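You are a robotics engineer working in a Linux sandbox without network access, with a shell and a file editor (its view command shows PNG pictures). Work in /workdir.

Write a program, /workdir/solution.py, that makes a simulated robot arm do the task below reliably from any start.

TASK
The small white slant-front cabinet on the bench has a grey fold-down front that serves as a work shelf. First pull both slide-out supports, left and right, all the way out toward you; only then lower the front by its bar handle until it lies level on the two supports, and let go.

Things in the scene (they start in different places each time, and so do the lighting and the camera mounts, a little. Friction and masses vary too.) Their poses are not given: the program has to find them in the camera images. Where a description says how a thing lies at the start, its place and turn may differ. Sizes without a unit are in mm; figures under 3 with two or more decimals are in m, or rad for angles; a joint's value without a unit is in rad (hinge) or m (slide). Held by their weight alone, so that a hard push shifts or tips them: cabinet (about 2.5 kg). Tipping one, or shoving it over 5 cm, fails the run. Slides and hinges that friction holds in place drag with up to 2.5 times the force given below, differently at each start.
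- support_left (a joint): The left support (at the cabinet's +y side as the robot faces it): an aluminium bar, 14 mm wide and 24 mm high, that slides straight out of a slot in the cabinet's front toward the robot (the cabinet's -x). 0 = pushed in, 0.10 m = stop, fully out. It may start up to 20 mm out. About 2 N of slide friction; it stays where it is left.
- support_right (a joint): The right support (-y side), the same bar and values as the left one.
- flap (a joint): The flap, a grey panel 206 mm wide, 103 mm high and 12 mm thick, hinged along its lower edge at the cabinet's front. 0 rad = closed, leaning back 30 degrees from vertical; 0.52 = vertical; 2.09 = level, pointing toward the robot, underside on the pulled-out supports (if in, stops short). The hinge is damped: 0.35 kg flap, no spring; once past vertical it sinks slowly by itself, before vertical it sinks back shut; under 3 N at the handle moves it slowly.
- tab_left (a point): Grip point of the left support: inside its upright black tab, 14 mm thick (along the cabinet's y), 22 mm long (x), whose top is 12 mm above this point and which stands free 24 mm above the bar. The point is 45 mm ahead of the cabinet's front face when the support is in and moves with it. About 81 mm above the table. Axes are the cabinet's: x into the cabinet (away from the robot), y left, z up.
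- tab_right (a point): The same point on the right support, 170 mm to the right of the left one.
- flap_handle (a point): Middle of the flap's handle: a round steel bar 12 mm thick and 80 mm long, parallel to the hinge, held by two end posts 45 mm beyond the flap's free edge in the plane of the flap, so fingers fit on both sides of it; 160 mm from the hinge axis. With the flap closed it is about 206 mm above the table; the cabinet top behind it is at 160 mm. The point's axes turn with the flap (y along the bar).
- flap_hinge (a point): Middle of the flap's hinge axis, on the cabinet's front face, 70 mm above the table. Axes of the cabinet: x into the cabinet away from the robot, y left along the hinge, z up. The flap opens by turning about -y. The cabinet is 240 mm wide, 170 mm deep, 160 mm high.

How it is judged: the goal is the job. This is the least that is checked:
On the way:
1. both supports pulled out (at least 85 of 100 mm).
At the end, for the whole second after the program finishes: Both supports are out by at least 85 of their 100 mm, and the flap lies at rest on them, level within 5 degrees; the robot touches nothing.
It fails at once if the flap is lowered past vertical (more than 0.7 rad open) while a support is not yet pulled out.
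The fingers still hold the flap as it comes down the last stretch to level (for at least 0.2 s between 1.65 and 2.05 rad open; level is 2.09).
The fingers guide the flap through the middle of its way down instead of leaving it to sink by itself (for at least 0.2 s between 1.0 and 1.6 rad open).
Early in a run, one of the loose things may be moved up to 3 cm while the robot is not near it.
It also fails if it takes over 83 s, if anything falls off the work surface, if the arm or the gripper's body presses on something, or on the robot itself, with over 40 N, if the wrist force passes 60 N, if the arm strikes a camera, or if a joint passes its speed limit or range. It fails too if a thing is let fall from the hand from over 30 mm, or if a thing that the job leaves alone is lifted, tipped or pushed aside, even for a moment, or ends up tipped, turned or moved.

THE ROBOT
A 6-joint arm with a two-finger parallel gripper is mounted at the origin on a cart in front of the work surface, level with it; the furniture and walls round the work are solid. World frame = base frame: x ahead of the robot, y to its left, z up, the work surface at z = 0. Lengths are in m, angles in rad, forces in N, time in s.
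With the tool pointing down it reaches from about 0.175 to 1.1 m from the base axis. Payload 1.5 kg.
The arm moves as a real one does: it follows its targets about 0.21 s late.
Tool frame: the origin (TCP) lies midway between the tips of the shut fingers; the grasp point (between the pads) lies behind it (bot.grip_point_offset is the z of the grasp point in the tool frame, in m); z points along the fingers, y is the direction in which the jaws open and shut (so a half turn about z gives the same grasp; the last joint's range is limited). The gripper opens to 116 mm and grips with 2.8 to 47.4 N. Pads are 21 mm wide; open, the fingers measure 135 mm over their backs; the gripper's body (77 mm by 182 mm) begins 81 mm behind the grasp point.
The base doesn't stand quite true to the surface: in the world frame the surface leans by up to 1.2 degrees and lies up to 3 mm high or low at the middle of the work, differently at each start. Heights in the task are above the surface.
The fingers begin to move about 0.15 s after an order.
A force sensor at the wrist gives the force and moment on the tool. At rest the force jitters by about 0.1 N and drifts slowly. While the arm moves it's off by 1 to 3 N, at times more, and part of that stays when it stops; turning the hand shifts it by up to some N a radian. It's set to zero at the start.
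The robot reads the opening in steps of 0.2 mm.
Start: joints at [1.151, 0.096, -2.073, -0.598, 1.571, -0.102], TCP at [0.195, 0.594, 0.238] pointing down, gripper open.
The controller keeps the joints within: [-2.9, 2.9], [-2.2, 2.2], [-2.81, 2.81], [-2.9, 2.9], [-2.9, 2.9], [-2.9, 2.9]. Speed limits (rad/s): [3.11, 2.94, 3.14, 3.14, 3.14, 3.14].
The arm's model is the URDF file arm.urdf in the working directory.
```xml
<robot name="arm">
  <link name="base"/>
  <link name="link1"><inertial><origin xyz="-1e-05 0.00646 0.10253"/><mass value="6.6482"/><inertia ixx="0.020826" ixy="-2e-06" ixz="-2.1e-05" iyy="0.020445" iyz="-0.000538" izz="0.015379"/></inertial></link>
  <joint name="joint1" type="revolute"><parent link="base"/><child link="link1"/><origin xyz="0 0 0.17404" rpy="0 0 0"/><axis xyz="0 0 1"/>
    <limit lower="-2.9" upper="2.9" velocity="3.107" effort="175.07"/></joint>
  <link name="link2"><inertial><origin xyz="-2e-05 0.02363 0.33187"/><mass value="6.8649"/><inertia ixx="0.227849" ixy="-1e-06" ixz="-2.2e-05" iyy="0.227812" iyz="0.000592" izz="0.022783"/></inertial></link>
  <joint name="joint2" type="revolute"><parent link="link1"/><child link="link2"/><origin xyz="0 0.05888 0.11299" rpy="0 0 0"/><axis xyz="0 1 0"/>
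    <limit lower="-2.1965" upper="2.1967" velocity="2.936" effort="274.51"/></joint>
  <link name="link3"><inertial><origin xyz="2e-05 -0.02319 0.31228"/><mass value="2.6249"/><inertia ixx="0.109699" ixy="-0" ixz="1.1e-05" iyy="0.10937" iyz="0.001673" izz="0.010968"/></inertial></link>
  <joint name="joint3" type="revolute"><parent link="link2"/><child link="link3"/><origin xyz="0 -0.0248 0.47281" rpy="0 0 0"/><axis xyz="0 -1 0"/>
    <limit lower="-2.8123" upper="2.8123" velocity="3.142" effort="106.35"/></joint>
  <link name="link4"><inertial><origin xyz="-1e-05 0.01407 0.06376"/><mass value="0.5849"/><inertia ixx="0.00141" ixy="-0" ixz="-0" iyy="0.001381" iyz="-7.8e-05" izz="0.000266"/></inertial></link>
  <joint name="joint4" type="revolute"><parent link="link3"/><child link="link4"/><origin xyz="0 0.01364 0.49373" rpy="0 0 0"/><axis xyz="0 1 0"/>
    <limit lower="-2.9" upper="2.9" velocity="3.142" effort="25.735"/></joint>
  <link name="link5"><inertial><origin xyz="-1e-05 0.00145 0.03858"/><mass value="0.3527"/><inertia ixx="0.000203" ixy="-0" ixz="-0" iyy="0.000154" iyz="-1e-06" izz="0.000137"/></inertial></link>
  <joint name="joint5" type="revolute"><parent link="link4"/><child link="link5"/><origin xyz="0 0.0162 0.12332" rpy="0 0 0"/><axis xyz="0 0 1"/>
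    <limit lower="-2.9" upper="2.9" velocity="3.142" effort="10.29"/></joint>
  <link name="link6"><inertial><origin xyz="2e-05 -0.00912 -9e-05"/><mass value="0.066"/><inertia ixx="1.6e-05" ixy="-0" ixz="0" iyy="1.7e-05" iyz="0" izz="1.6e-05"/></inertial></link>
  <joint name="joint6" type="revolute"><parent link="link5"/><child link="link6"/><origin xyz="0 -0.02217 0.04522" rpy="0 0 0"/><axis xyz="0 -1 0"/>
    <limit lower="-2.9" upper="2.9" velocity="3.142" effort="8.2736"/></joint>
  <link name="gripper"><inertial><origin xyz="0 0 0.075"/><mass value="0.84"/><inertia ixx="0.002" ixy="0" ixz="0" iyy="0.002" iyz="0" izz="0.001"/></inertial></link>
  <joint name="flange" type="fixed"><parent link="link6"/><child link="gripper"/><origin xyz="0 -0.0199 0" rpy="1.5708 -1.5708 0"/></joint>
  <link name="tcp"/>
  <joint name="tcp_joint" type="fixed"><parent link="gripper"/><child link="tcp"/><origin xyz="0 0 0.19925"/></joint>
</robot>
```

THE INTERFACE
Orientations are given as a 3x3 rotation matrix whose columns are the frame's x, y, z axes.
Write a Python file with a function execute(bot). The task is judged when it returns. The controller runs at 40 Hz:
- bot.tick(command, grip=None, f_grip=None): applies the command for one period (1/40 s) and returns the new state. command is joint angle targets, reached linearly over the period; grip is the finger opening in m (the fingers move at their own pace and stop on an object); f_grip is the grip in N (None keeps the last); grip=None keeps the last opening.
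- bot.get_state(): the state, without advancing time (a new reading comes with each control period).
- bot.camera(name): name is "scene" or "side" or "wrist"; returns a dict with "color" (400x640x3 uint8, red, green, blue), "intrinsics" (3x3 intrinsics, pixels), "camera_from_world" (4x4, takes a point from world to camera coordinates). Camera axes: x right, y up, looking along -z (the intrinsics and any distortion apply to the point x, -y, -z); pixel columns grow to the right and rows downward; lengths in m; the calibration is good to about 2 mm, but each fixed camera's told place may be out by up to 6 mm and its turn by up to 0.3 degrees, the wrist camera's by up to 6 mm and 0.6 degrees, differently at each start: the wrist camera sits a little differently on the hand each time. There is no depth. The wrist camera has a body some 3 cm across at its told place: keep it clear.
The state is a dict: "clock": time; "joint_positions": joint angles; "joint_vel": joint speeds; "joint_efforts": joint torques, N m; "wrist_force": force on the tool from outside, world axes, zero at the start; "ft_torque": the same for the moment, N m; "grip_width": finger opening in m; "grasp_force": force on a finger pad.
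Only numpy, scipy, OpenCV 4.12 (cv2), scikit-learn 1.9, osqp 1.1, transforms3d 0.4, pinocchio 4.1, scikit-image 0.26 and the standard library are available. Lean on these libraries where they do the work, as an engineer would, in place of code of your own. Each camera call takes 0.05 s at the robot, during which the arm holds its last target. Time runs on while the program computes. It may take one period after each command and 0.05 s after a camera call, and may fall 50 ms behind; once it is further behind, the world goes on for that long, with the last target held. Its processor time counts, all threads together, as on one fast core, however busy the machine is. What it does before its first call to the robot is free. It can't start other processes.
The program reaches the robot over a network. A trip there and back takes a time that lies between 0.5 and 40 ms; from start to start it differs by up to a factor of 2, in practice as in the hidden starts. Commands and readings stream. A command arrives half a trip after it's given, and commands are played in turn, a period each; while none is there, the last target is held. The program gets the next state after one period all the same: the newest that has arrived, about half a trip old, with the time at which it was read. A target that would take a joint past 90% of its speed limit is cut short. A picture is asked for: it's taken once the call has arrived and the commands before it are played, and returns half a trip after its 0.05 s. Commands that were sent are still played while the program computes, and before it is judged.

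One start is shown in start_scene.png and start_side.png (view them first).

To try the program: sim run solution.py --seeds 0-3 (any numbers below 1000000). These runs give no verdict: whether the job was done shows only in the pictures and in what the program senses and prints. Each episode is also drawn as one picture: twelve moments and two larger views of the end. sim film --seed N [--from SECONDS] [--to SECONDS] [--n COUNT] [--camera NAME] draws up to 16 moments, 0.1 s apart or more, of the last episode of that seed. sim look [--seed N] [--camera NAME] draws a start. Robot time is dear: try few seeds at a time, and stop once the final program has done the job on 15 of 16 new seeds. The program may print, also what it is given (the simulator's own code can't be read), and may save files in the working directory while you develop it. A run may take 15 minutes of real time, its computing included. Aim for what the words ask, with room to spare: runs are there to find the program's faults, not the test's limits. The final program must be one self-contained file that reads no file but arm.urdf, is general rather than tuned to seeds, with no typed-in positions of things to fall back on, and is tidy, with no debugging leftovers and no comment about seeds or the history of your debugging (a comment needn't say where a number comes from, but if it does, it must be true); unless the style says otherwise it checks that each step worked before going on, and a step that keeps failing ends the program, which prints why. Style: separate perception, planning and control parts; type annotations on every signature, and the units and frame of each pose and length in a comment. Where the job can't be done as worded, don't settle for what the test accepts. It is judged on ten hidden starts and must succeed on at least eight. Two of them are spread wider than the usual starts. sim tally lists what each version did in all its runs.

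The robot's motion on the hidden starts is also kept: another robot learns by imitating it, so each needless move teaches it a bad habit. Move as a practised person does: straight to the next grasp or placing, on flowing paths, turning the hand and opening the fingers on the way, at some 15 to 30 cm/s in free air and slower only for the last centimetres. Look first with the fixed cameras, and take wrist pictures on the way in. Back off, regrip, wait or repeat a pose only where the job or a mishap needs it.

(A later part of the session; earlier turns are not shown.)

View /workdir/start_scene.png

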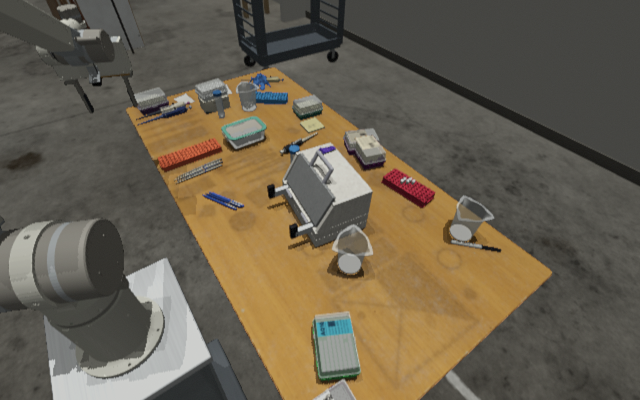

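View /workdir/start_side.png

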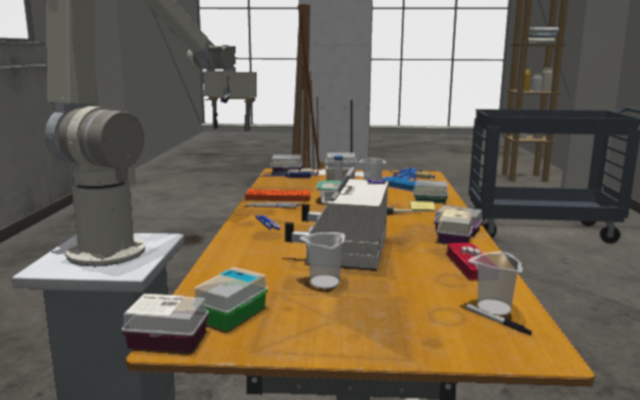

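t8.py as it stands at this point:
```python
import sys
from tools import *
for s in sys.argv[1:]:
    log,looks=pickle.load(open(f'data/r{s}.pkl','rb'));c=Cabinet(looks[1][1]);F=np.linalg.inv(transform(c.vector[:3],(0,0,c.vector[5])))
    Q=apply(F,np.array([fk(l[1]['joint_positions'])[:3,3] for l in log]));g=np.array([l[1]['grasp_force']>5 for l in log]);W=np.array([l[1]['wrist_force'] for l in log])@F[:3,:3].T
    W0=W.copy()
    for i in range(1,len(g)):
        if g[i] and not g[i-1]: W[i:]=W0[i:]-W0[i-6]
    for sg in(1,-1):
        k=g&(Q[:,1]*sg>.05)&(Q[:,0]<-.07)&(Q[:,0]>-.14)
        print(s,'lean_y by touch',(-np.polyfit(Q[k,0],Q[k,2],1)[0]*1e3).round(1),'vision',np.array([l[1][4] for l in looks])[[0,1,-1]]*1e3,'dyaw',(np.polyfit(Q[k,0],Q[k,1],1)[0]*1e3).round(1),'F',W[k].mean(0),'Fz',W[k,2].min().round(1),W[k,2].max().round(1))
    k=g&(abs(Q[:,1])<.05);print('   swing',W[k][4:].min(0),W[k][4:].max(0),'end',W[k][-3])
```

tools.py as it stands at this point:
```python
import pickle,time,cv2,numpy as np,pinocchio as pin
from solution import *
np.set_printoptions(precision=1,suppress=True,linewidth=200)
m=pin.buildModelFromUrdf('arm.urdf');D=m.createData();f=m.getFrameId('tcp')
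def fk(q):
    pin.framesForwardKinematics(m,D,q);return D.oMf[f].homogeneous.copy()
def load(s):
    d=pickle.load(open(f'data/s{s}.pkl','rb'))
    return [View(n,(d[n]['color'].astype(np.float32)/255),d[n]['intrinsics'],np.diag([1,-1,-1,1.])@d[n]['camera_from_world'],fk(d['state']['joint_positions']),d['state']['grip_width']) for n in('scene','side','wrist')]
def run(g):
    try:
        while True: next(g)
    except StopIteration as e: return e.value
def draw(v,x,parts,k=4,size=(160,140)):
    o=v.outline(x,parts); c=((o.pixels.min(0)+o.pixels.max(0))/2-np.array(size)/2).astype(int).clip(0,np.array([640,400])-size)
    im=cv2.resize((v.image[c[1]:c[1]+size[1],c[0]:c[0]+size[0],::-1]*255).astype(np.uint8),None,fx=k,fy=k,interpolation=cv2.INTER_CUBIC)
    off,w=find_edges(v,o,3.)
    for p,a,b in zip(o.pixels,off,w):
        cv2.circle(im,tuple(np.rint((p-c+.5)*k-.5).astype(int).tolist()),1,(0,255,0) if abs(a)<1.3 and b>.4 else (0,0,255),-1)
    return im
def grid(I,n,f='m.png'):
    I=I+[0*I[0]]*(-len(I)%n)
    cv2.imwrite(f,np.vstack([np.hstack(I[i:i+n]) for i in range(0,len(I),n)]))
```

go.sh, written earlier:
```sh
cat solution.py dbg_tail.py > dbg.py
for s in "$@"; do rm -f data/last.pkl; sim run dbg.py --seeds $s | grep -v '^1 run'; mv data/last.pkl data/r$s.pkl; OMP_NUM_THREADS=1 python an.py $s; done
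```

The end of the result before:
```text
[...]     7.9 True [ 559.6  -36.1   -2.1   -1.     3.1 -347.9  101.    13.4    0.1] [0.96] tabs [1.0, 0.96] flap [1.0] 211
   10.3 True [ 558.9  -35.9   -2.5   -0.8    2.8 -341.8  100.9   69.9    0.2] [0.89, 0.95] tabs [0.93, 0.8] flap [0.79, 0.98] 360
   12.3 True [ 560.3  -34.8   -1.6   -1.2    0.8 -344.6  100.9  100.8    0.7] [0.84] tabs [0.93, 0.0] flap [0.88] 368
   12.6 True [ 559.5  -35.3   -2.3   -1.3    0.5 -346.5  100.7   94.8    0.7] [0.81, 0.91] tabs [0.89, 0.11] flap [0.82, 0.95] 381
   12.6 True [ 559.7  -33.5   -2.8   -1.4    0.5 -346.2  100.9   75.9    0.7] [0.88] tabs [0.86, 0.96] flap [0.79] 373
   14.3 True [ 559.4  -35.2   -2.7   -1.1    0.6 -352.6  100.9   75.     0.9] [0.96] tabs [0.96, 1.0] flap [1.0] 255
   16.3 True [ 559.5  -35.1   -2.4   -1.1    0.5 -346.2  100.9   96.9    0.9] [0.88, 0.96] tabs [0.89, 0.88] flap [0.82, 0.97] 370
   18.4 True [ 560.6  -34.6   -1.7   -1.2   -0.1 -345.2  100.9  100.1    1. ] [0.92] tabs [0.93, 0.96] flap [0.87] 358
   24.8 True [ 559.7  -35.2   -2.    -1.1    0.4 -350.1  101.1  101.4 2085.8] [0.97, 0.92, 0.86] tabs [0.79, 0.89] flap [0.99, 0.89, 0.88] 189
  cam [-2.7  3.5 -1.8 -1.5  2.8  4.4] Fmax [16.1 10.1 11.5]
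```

```bash
cd /workdir; awk 'length>120' solution.py; grep -n -i -e seed -e debug -e pickle solution.py; for r in 300-303 304-307; do sim run solution.py --seeds $r | grep -v -e drawn -e printed | sed 's/peaks (.*): //'; done
```

```text
seed 300: ran (20.41 s, 0.12 s of it while the program computed)
  {'wrist_N': 10.15, 'joint_speed': 0.47}
    Done: the supports are out by 101.3 and 101.5 mm and the flap is 0.2 degrees from level.
seed 301: ran (20.86 s, 0.12 s of it while the program computed)
  {'wrist_N': 22.04, 'joint_speed': 0.61}
    Done: the supports are out by 100.8 and 99.7 mm and the flap is 0.3 degrees from level.
seed 302: ran (20.12 s, 0.11 s of it while the program computed)
  {'wrist_N': 10.59, 'joint_speed': 0.46}
    Done: the supports are out by 100.7 and 101.1 mm and the flap is 0.4 degrees from level.
seed 303: ran (20.36 s, 0.13 s of it while the program computed)
  {'wrist_N': 13.56, 'joint_speed': 0.45}
    Done: the supports are out by 100.5 and 100.2 mm and the flap is 0.1 degrees from level.
4 run
seed 304: ran (20.45 s, 0.12 s of it while the program computed)
  {'wrist_N': 11.61, 'joint_speed': 0.62}
    Done: the supports are out by 100.9 and 100.4 mm and the flap is -0.3 degrees from level.
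seed 305: ran (20.47 s, 0.11 s of it while the program computed)
  {'wrist_N': 9.41, 'joint_speed': 0.49}
    Done: the supports are out by 101.0 and 101.3 mm and the flap is 0.8 degrees from level.
seed 306: ran (20.23 s, 0.12 s of it while the program computed)
  {'wrist_N': 13.22, 'joint_speed': 0.63}
    Done: the supports are out by 101.0 and 99.2 mm and the flap is -0.2 degrees from level.
seed 307: ran (20.09 s, 0.12 s of it while the program computed)
  {'wrist_N': 8.24, 'joint_speed': 0.44}
    Done: the supports are out by 99.7 and 100.7 mm and the flap is -0.9 degrees from level.
4 run
```

```bash
cd /workdir; sh go.sh 301; python t8.py 301
```

View /workdir/m2.png

```text
seed 301: ran (20.92 s, 0.17 s of it while the program computed)
  peaks (forces smoothed over 0.04 s; joint_speed as a share of its limit): {'wrist_N': 22.04, 'joint_speed': 0.61}
  printed:
    Done: the supports are out by 100.8 and 99.7 mm and the flap is 0.3 degrees from level.
seed 301 drawn, picture: /workdir/pics/film_54_301.png
    0.0 True [ 592.5 -149.3   -2.1    3.     7.7   43.9   20.6    9.9   -0.5] [0.88, 0.87] tabs [1.0, 0.92] flap [0.7, 0.82] 424
    3.7 True [ 591.8 -150.4   -5.1    2.     6.6   44.5   20.8    9.7   -0.2] [0.93] tabs [0.96, 0.96] flap [0.91] 248
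    5.3 True [ 591.7 -150.4   -5.2    1.9    7.1   44.4   21.1    9.7   -0.5] [0.84, 0.87] tabs [0.96, 1.0] flap [0.82, 0.68] 408
    6.4 True [ 591.8 -150.3   -5.2    2.1    6.9   43.3   99.2    9.7   -0.8] [0.86, 0.85] tabs [1.0, 0.92] flap [0.81, 0.68] 432
    8.2 True [ 592.3 -150.5   -4.5    1.9    7.3   43.4  101.3    9.7   -0.9] [0.98] tabs [1.0, 0.96] flap [1.0] 208
   10.9 True [ 591.6 -150.4   -4.8    1.9    7.4   42.5  101.4   98.9   -1.1] [0.87, 0.75] tabs [1.0, 0.89] flap [0.81, 0.58] 443
   12.9 True [ 592.3 -150.7   -5.1    1.5    7.8   42.5  101.3  101.3   -1. ] [0.92] tabs [1.0, 0.82] flap [0.87] 338
   19.3 True [ 591.2 -151.3   -4.1    0.8    8.3   43.3  100.8   99.7 2089.9] [0.93, 0.86, 0.86] tabs [0.75, 0.97] flap [0.96, 0.71, 0.97] 213
  cam [-0.9  3.9  1.   0.6 -5.3 -1.7] Fmax [12.4 22.4 14.1]
301 lean_y by touch 16.2 vision [7.7 6.6 8.3] dyaw 2.8 F [ 5.4 -0.6  5.5] Fz 4.2 6.4
301 lean_y by touch 15.6 vision [7.7 6.6 8.3] dyaw 2.1 F [5.3 1.6 6.9] Fz 5.2 8.4
   swing [-5.5 -3.1 -0.5] [7.  5.4 9.5] end [-4.5  2.6  9.4]
```

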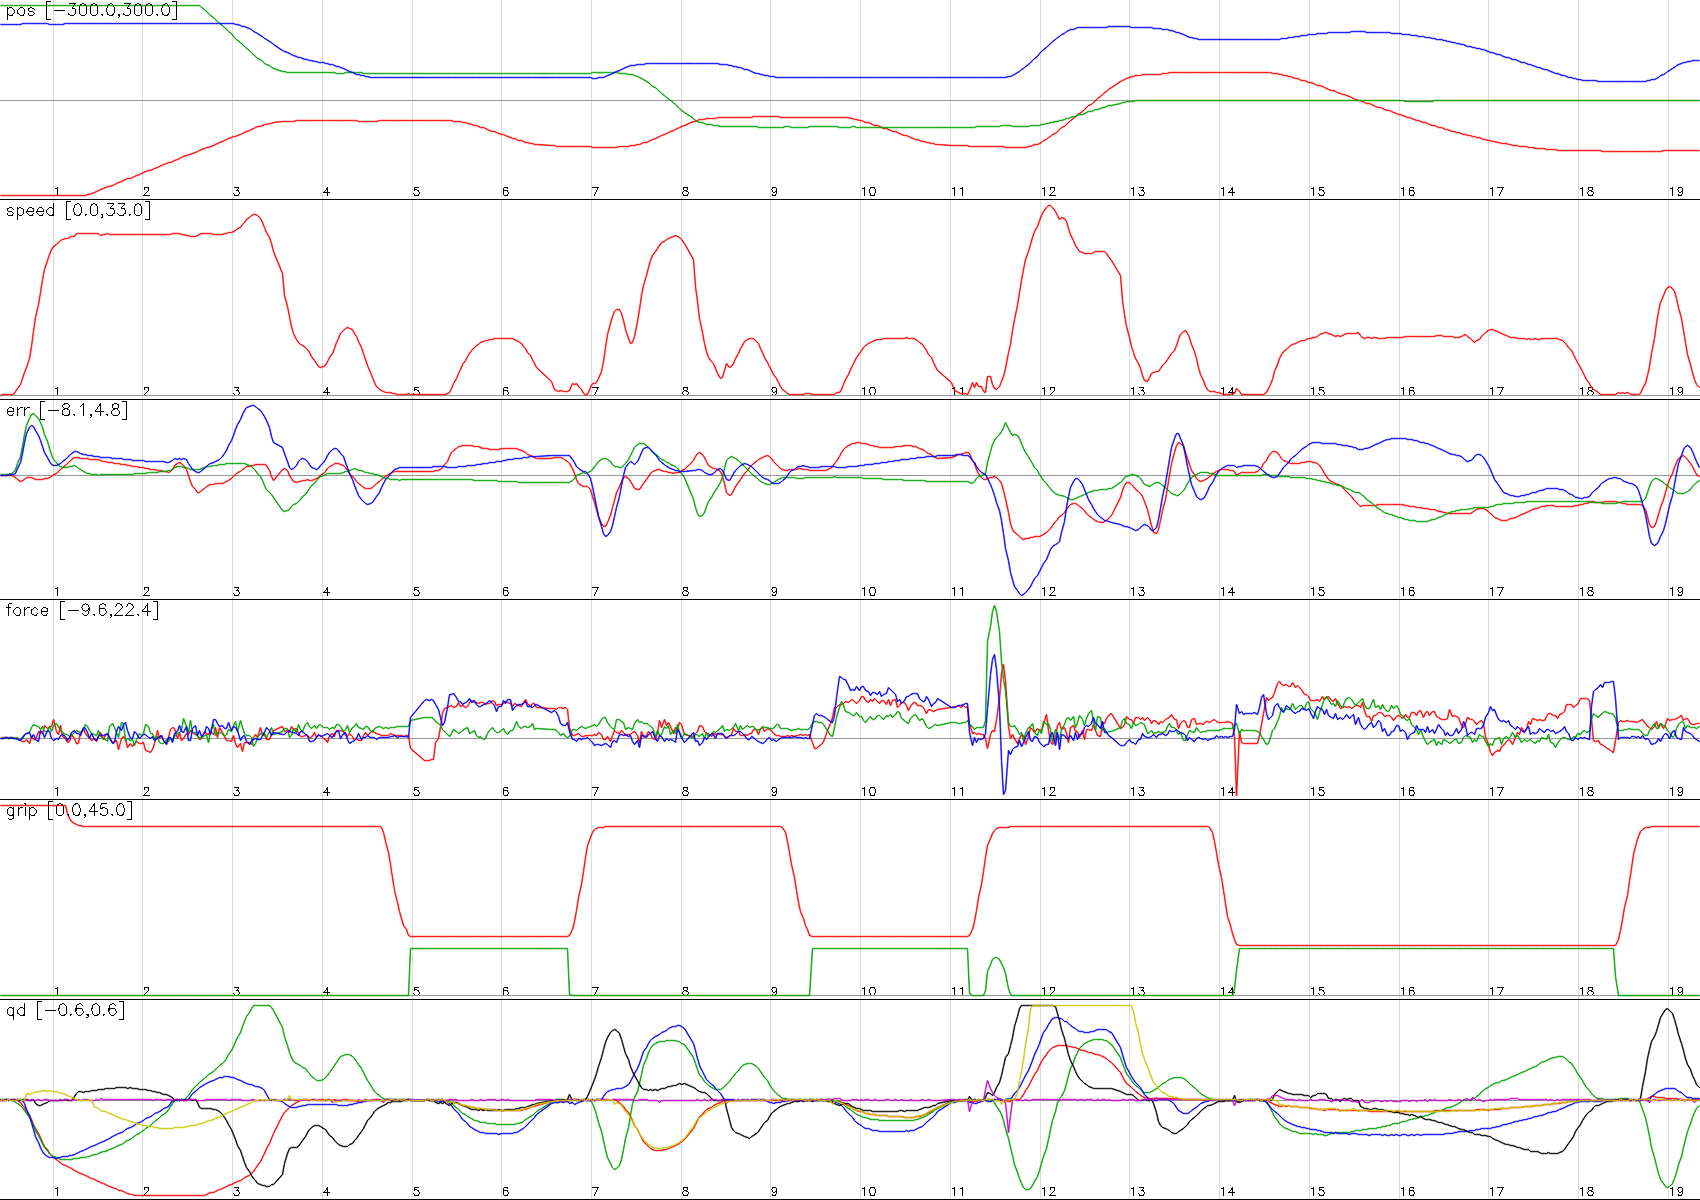

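```bash
cd /workdir; sim film --seed 301 --from 10.6 --to 12.1 --n 6 --camera wrist; sim tally | tail -4; python - <<'E'
from tools import *
log,looks=pickle.load(open('data/r301.pkl','rb'))
I=[looks[0][0][0][1],looks[5][0][1][1],looks[5][0][0][1],looks[7][0][2][1]]
grid([cv2.resize(i[150:400,160:480,::-1],None,fx=3,fy=3,interpolation=cv2.INTER_CUBIC) for i in I],2)
E
cp $(ls -t pics/*|head -1) a.png
```

View /workdir/a.png

View /workdir/m.png

```text
picture: /workdir/pics/part_0_301.png
version 14, dbg.py: 1 runs, on seeds 200; peak wrist force 13 N, highest fall 0 mm, largest shift of a thing to be left alone 0 mm
version 15, dbg.py: 2 runs, on seeds 200,301; peak wrist force 22 N, highest fall 0 mm, largest shift of a thing to be left alone 0 mm
version 16, dbg.py: 1 runs, on seeds 8; peak wrist force 11 N, highest fall 0 mm, largest shift of a thing to be left alone 0 mm
version 17, solution.py as it stands: 8 runs, on seeds 300-307; peak wrist force 22 N, highest fall 0 mm, largest shift of a thing to be left alone 0 mm
```

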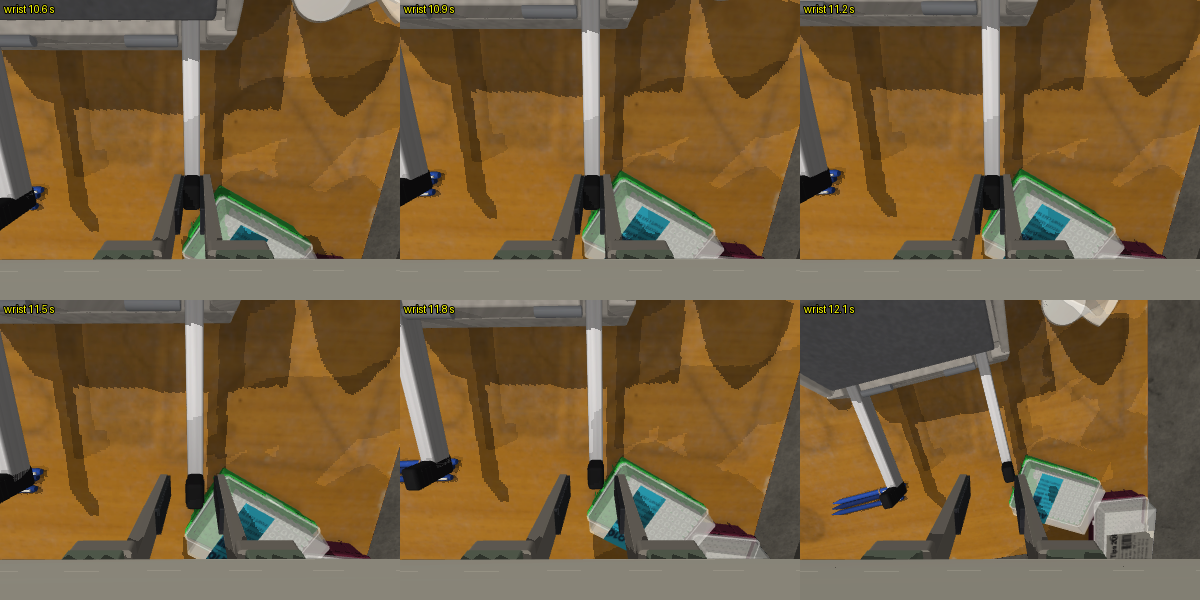

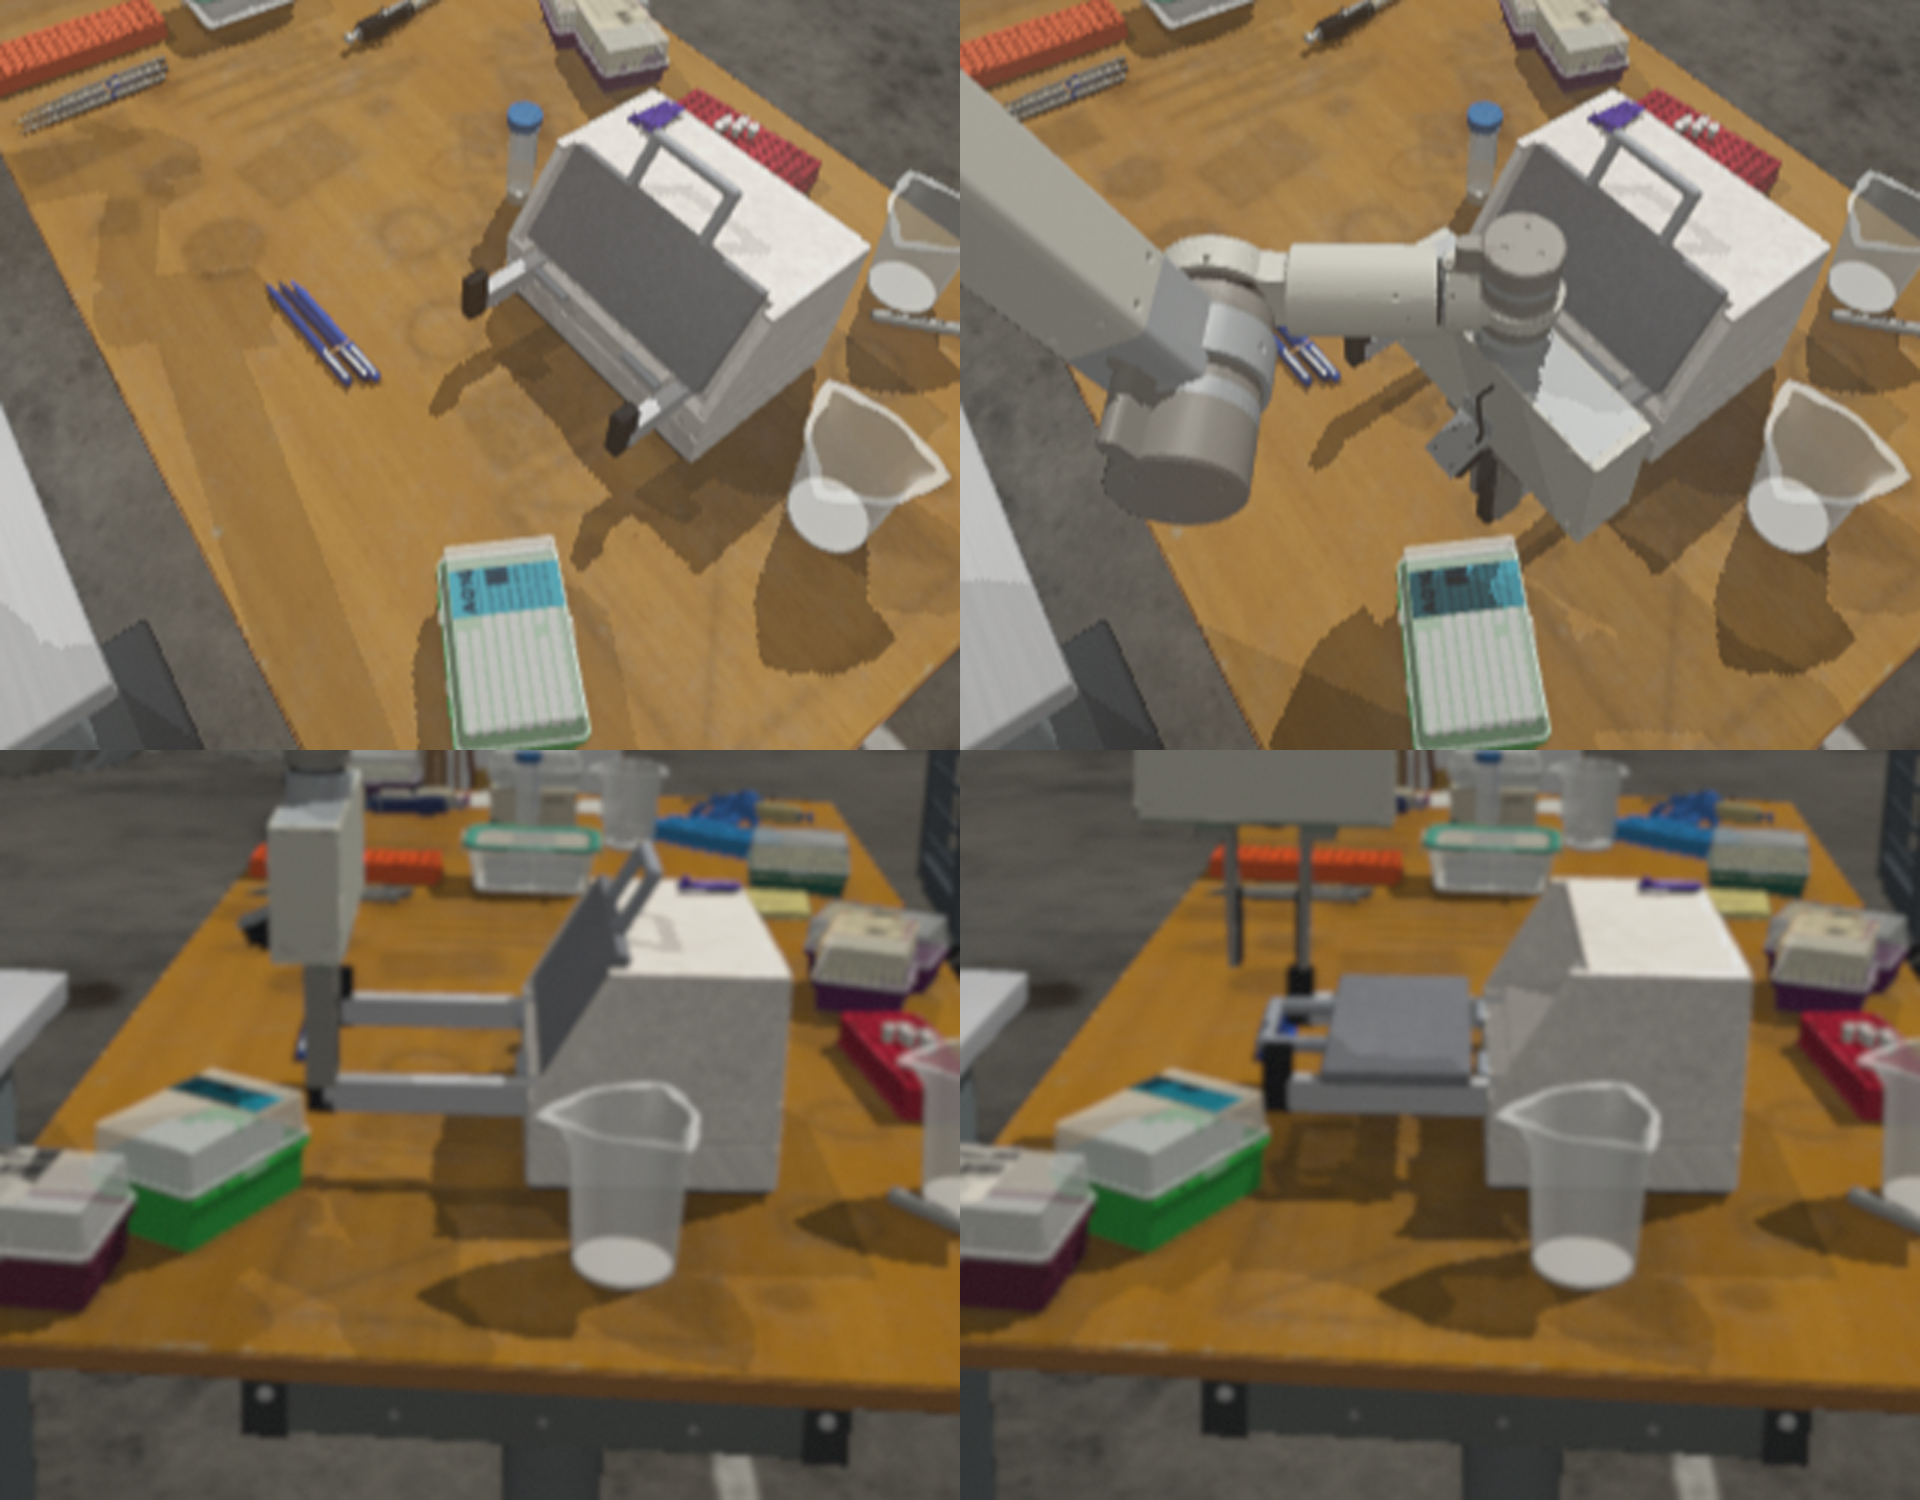

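```bash
cd /workdir; python - <<'E'
from tools import *
log,looks=pickle.load(open('data/r301.pkl','rb'));V,x,_,_=looks[5]
V=[View(v[0],v[1],*v[2:]) for v in V];Pm=[v.intrinsics@v.corrected(x)[:3] for v in V];F=np.linalg.inv(Cabinet(x).frame())
for a,b in(((229.3,256.7),(308.3,332.3)),((258,261),(344,329))):
    p=cv2.triangulatePoints(*Pm,np.array(a,float),np.array(b,float))[:,0];print(apply(F,p[:3]/p[3])*1e3)
for l in log:
    s=l[1]
    if 11.25<s['clock']<11.75:print(s['clock'],apply(F,fk(s['joint_positions'])[:3,3])*1e3,s['wrist_force'],round(s['grip_width']*1e3))
E
```

```text
[-219.9  -78.7   71.1]
[-155.8 -120.2   79.4]
11.2667 [-145.8  -85.8   70.6] [0.9 1.6 0.1] 17
11.2917 [-146.2  -85.6   70.3] [ 0.5  1.8 -0.8] 20
11.3167 [-146.5  -85.5   70.2] [ 0.7  1.8 -0.1] 23
11.3417 [-146.8  -85.3   70. ] [ 0.5  1.8 -0.3] 26
11.3667 [-146.9  -85.3   69.9] [ 0.5  1.8 -0. ] 29
11.3917 [-146.9  -85.2   69.8] [-0.2  3.   0.8] 32
11.4167 [-146.8  -84.5   69.6] [-2.5 16.2  5.1] 35
11.4417 [-146.8  -83.7   69.3] [-0.2 18.9 10.7] 37
11.4667 [-146.8  -83.3   69.2] [ 0.5 21.3 13.4] 38
11.4917 [-146.8  -83.    69.2] [ 0.2 22.4 14.2] 39
11.5167 [-146.9  -82.8   69.3] [ 2.2 21.4 11.7] 39
11.5417 [-147.   -82.6   69.6] [ 5.9 18.2  5.4] 40
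11.5667 [-147.3  -82.4   70. ] [10.3 13.4 -3.8] 40
11.5917 [-147.7  -82.1   70.6] [11.9 10.5 -9.6] 40
11.6167 [-148.3  -81.8   71.6] [ 9.3  8.5 -8.9] 40
11.6417 [-149.3  -82.2   73.1] [ 1.9  2.8 -2. ] 40
11.6667 [-150.   -82.4   75.1] [-0.2  2.  -2.7] 40
11.6917 [-150.4  -82.6   77.9] [ 0.5  2.  -1.9] 40
11.7167 [-150.6  -82.5   81.2] [-0.1  2.2 -1.6] 40
11.7417 [-150.6  -82.5   85.1] [-1.   1.2 -1.4] 40
```

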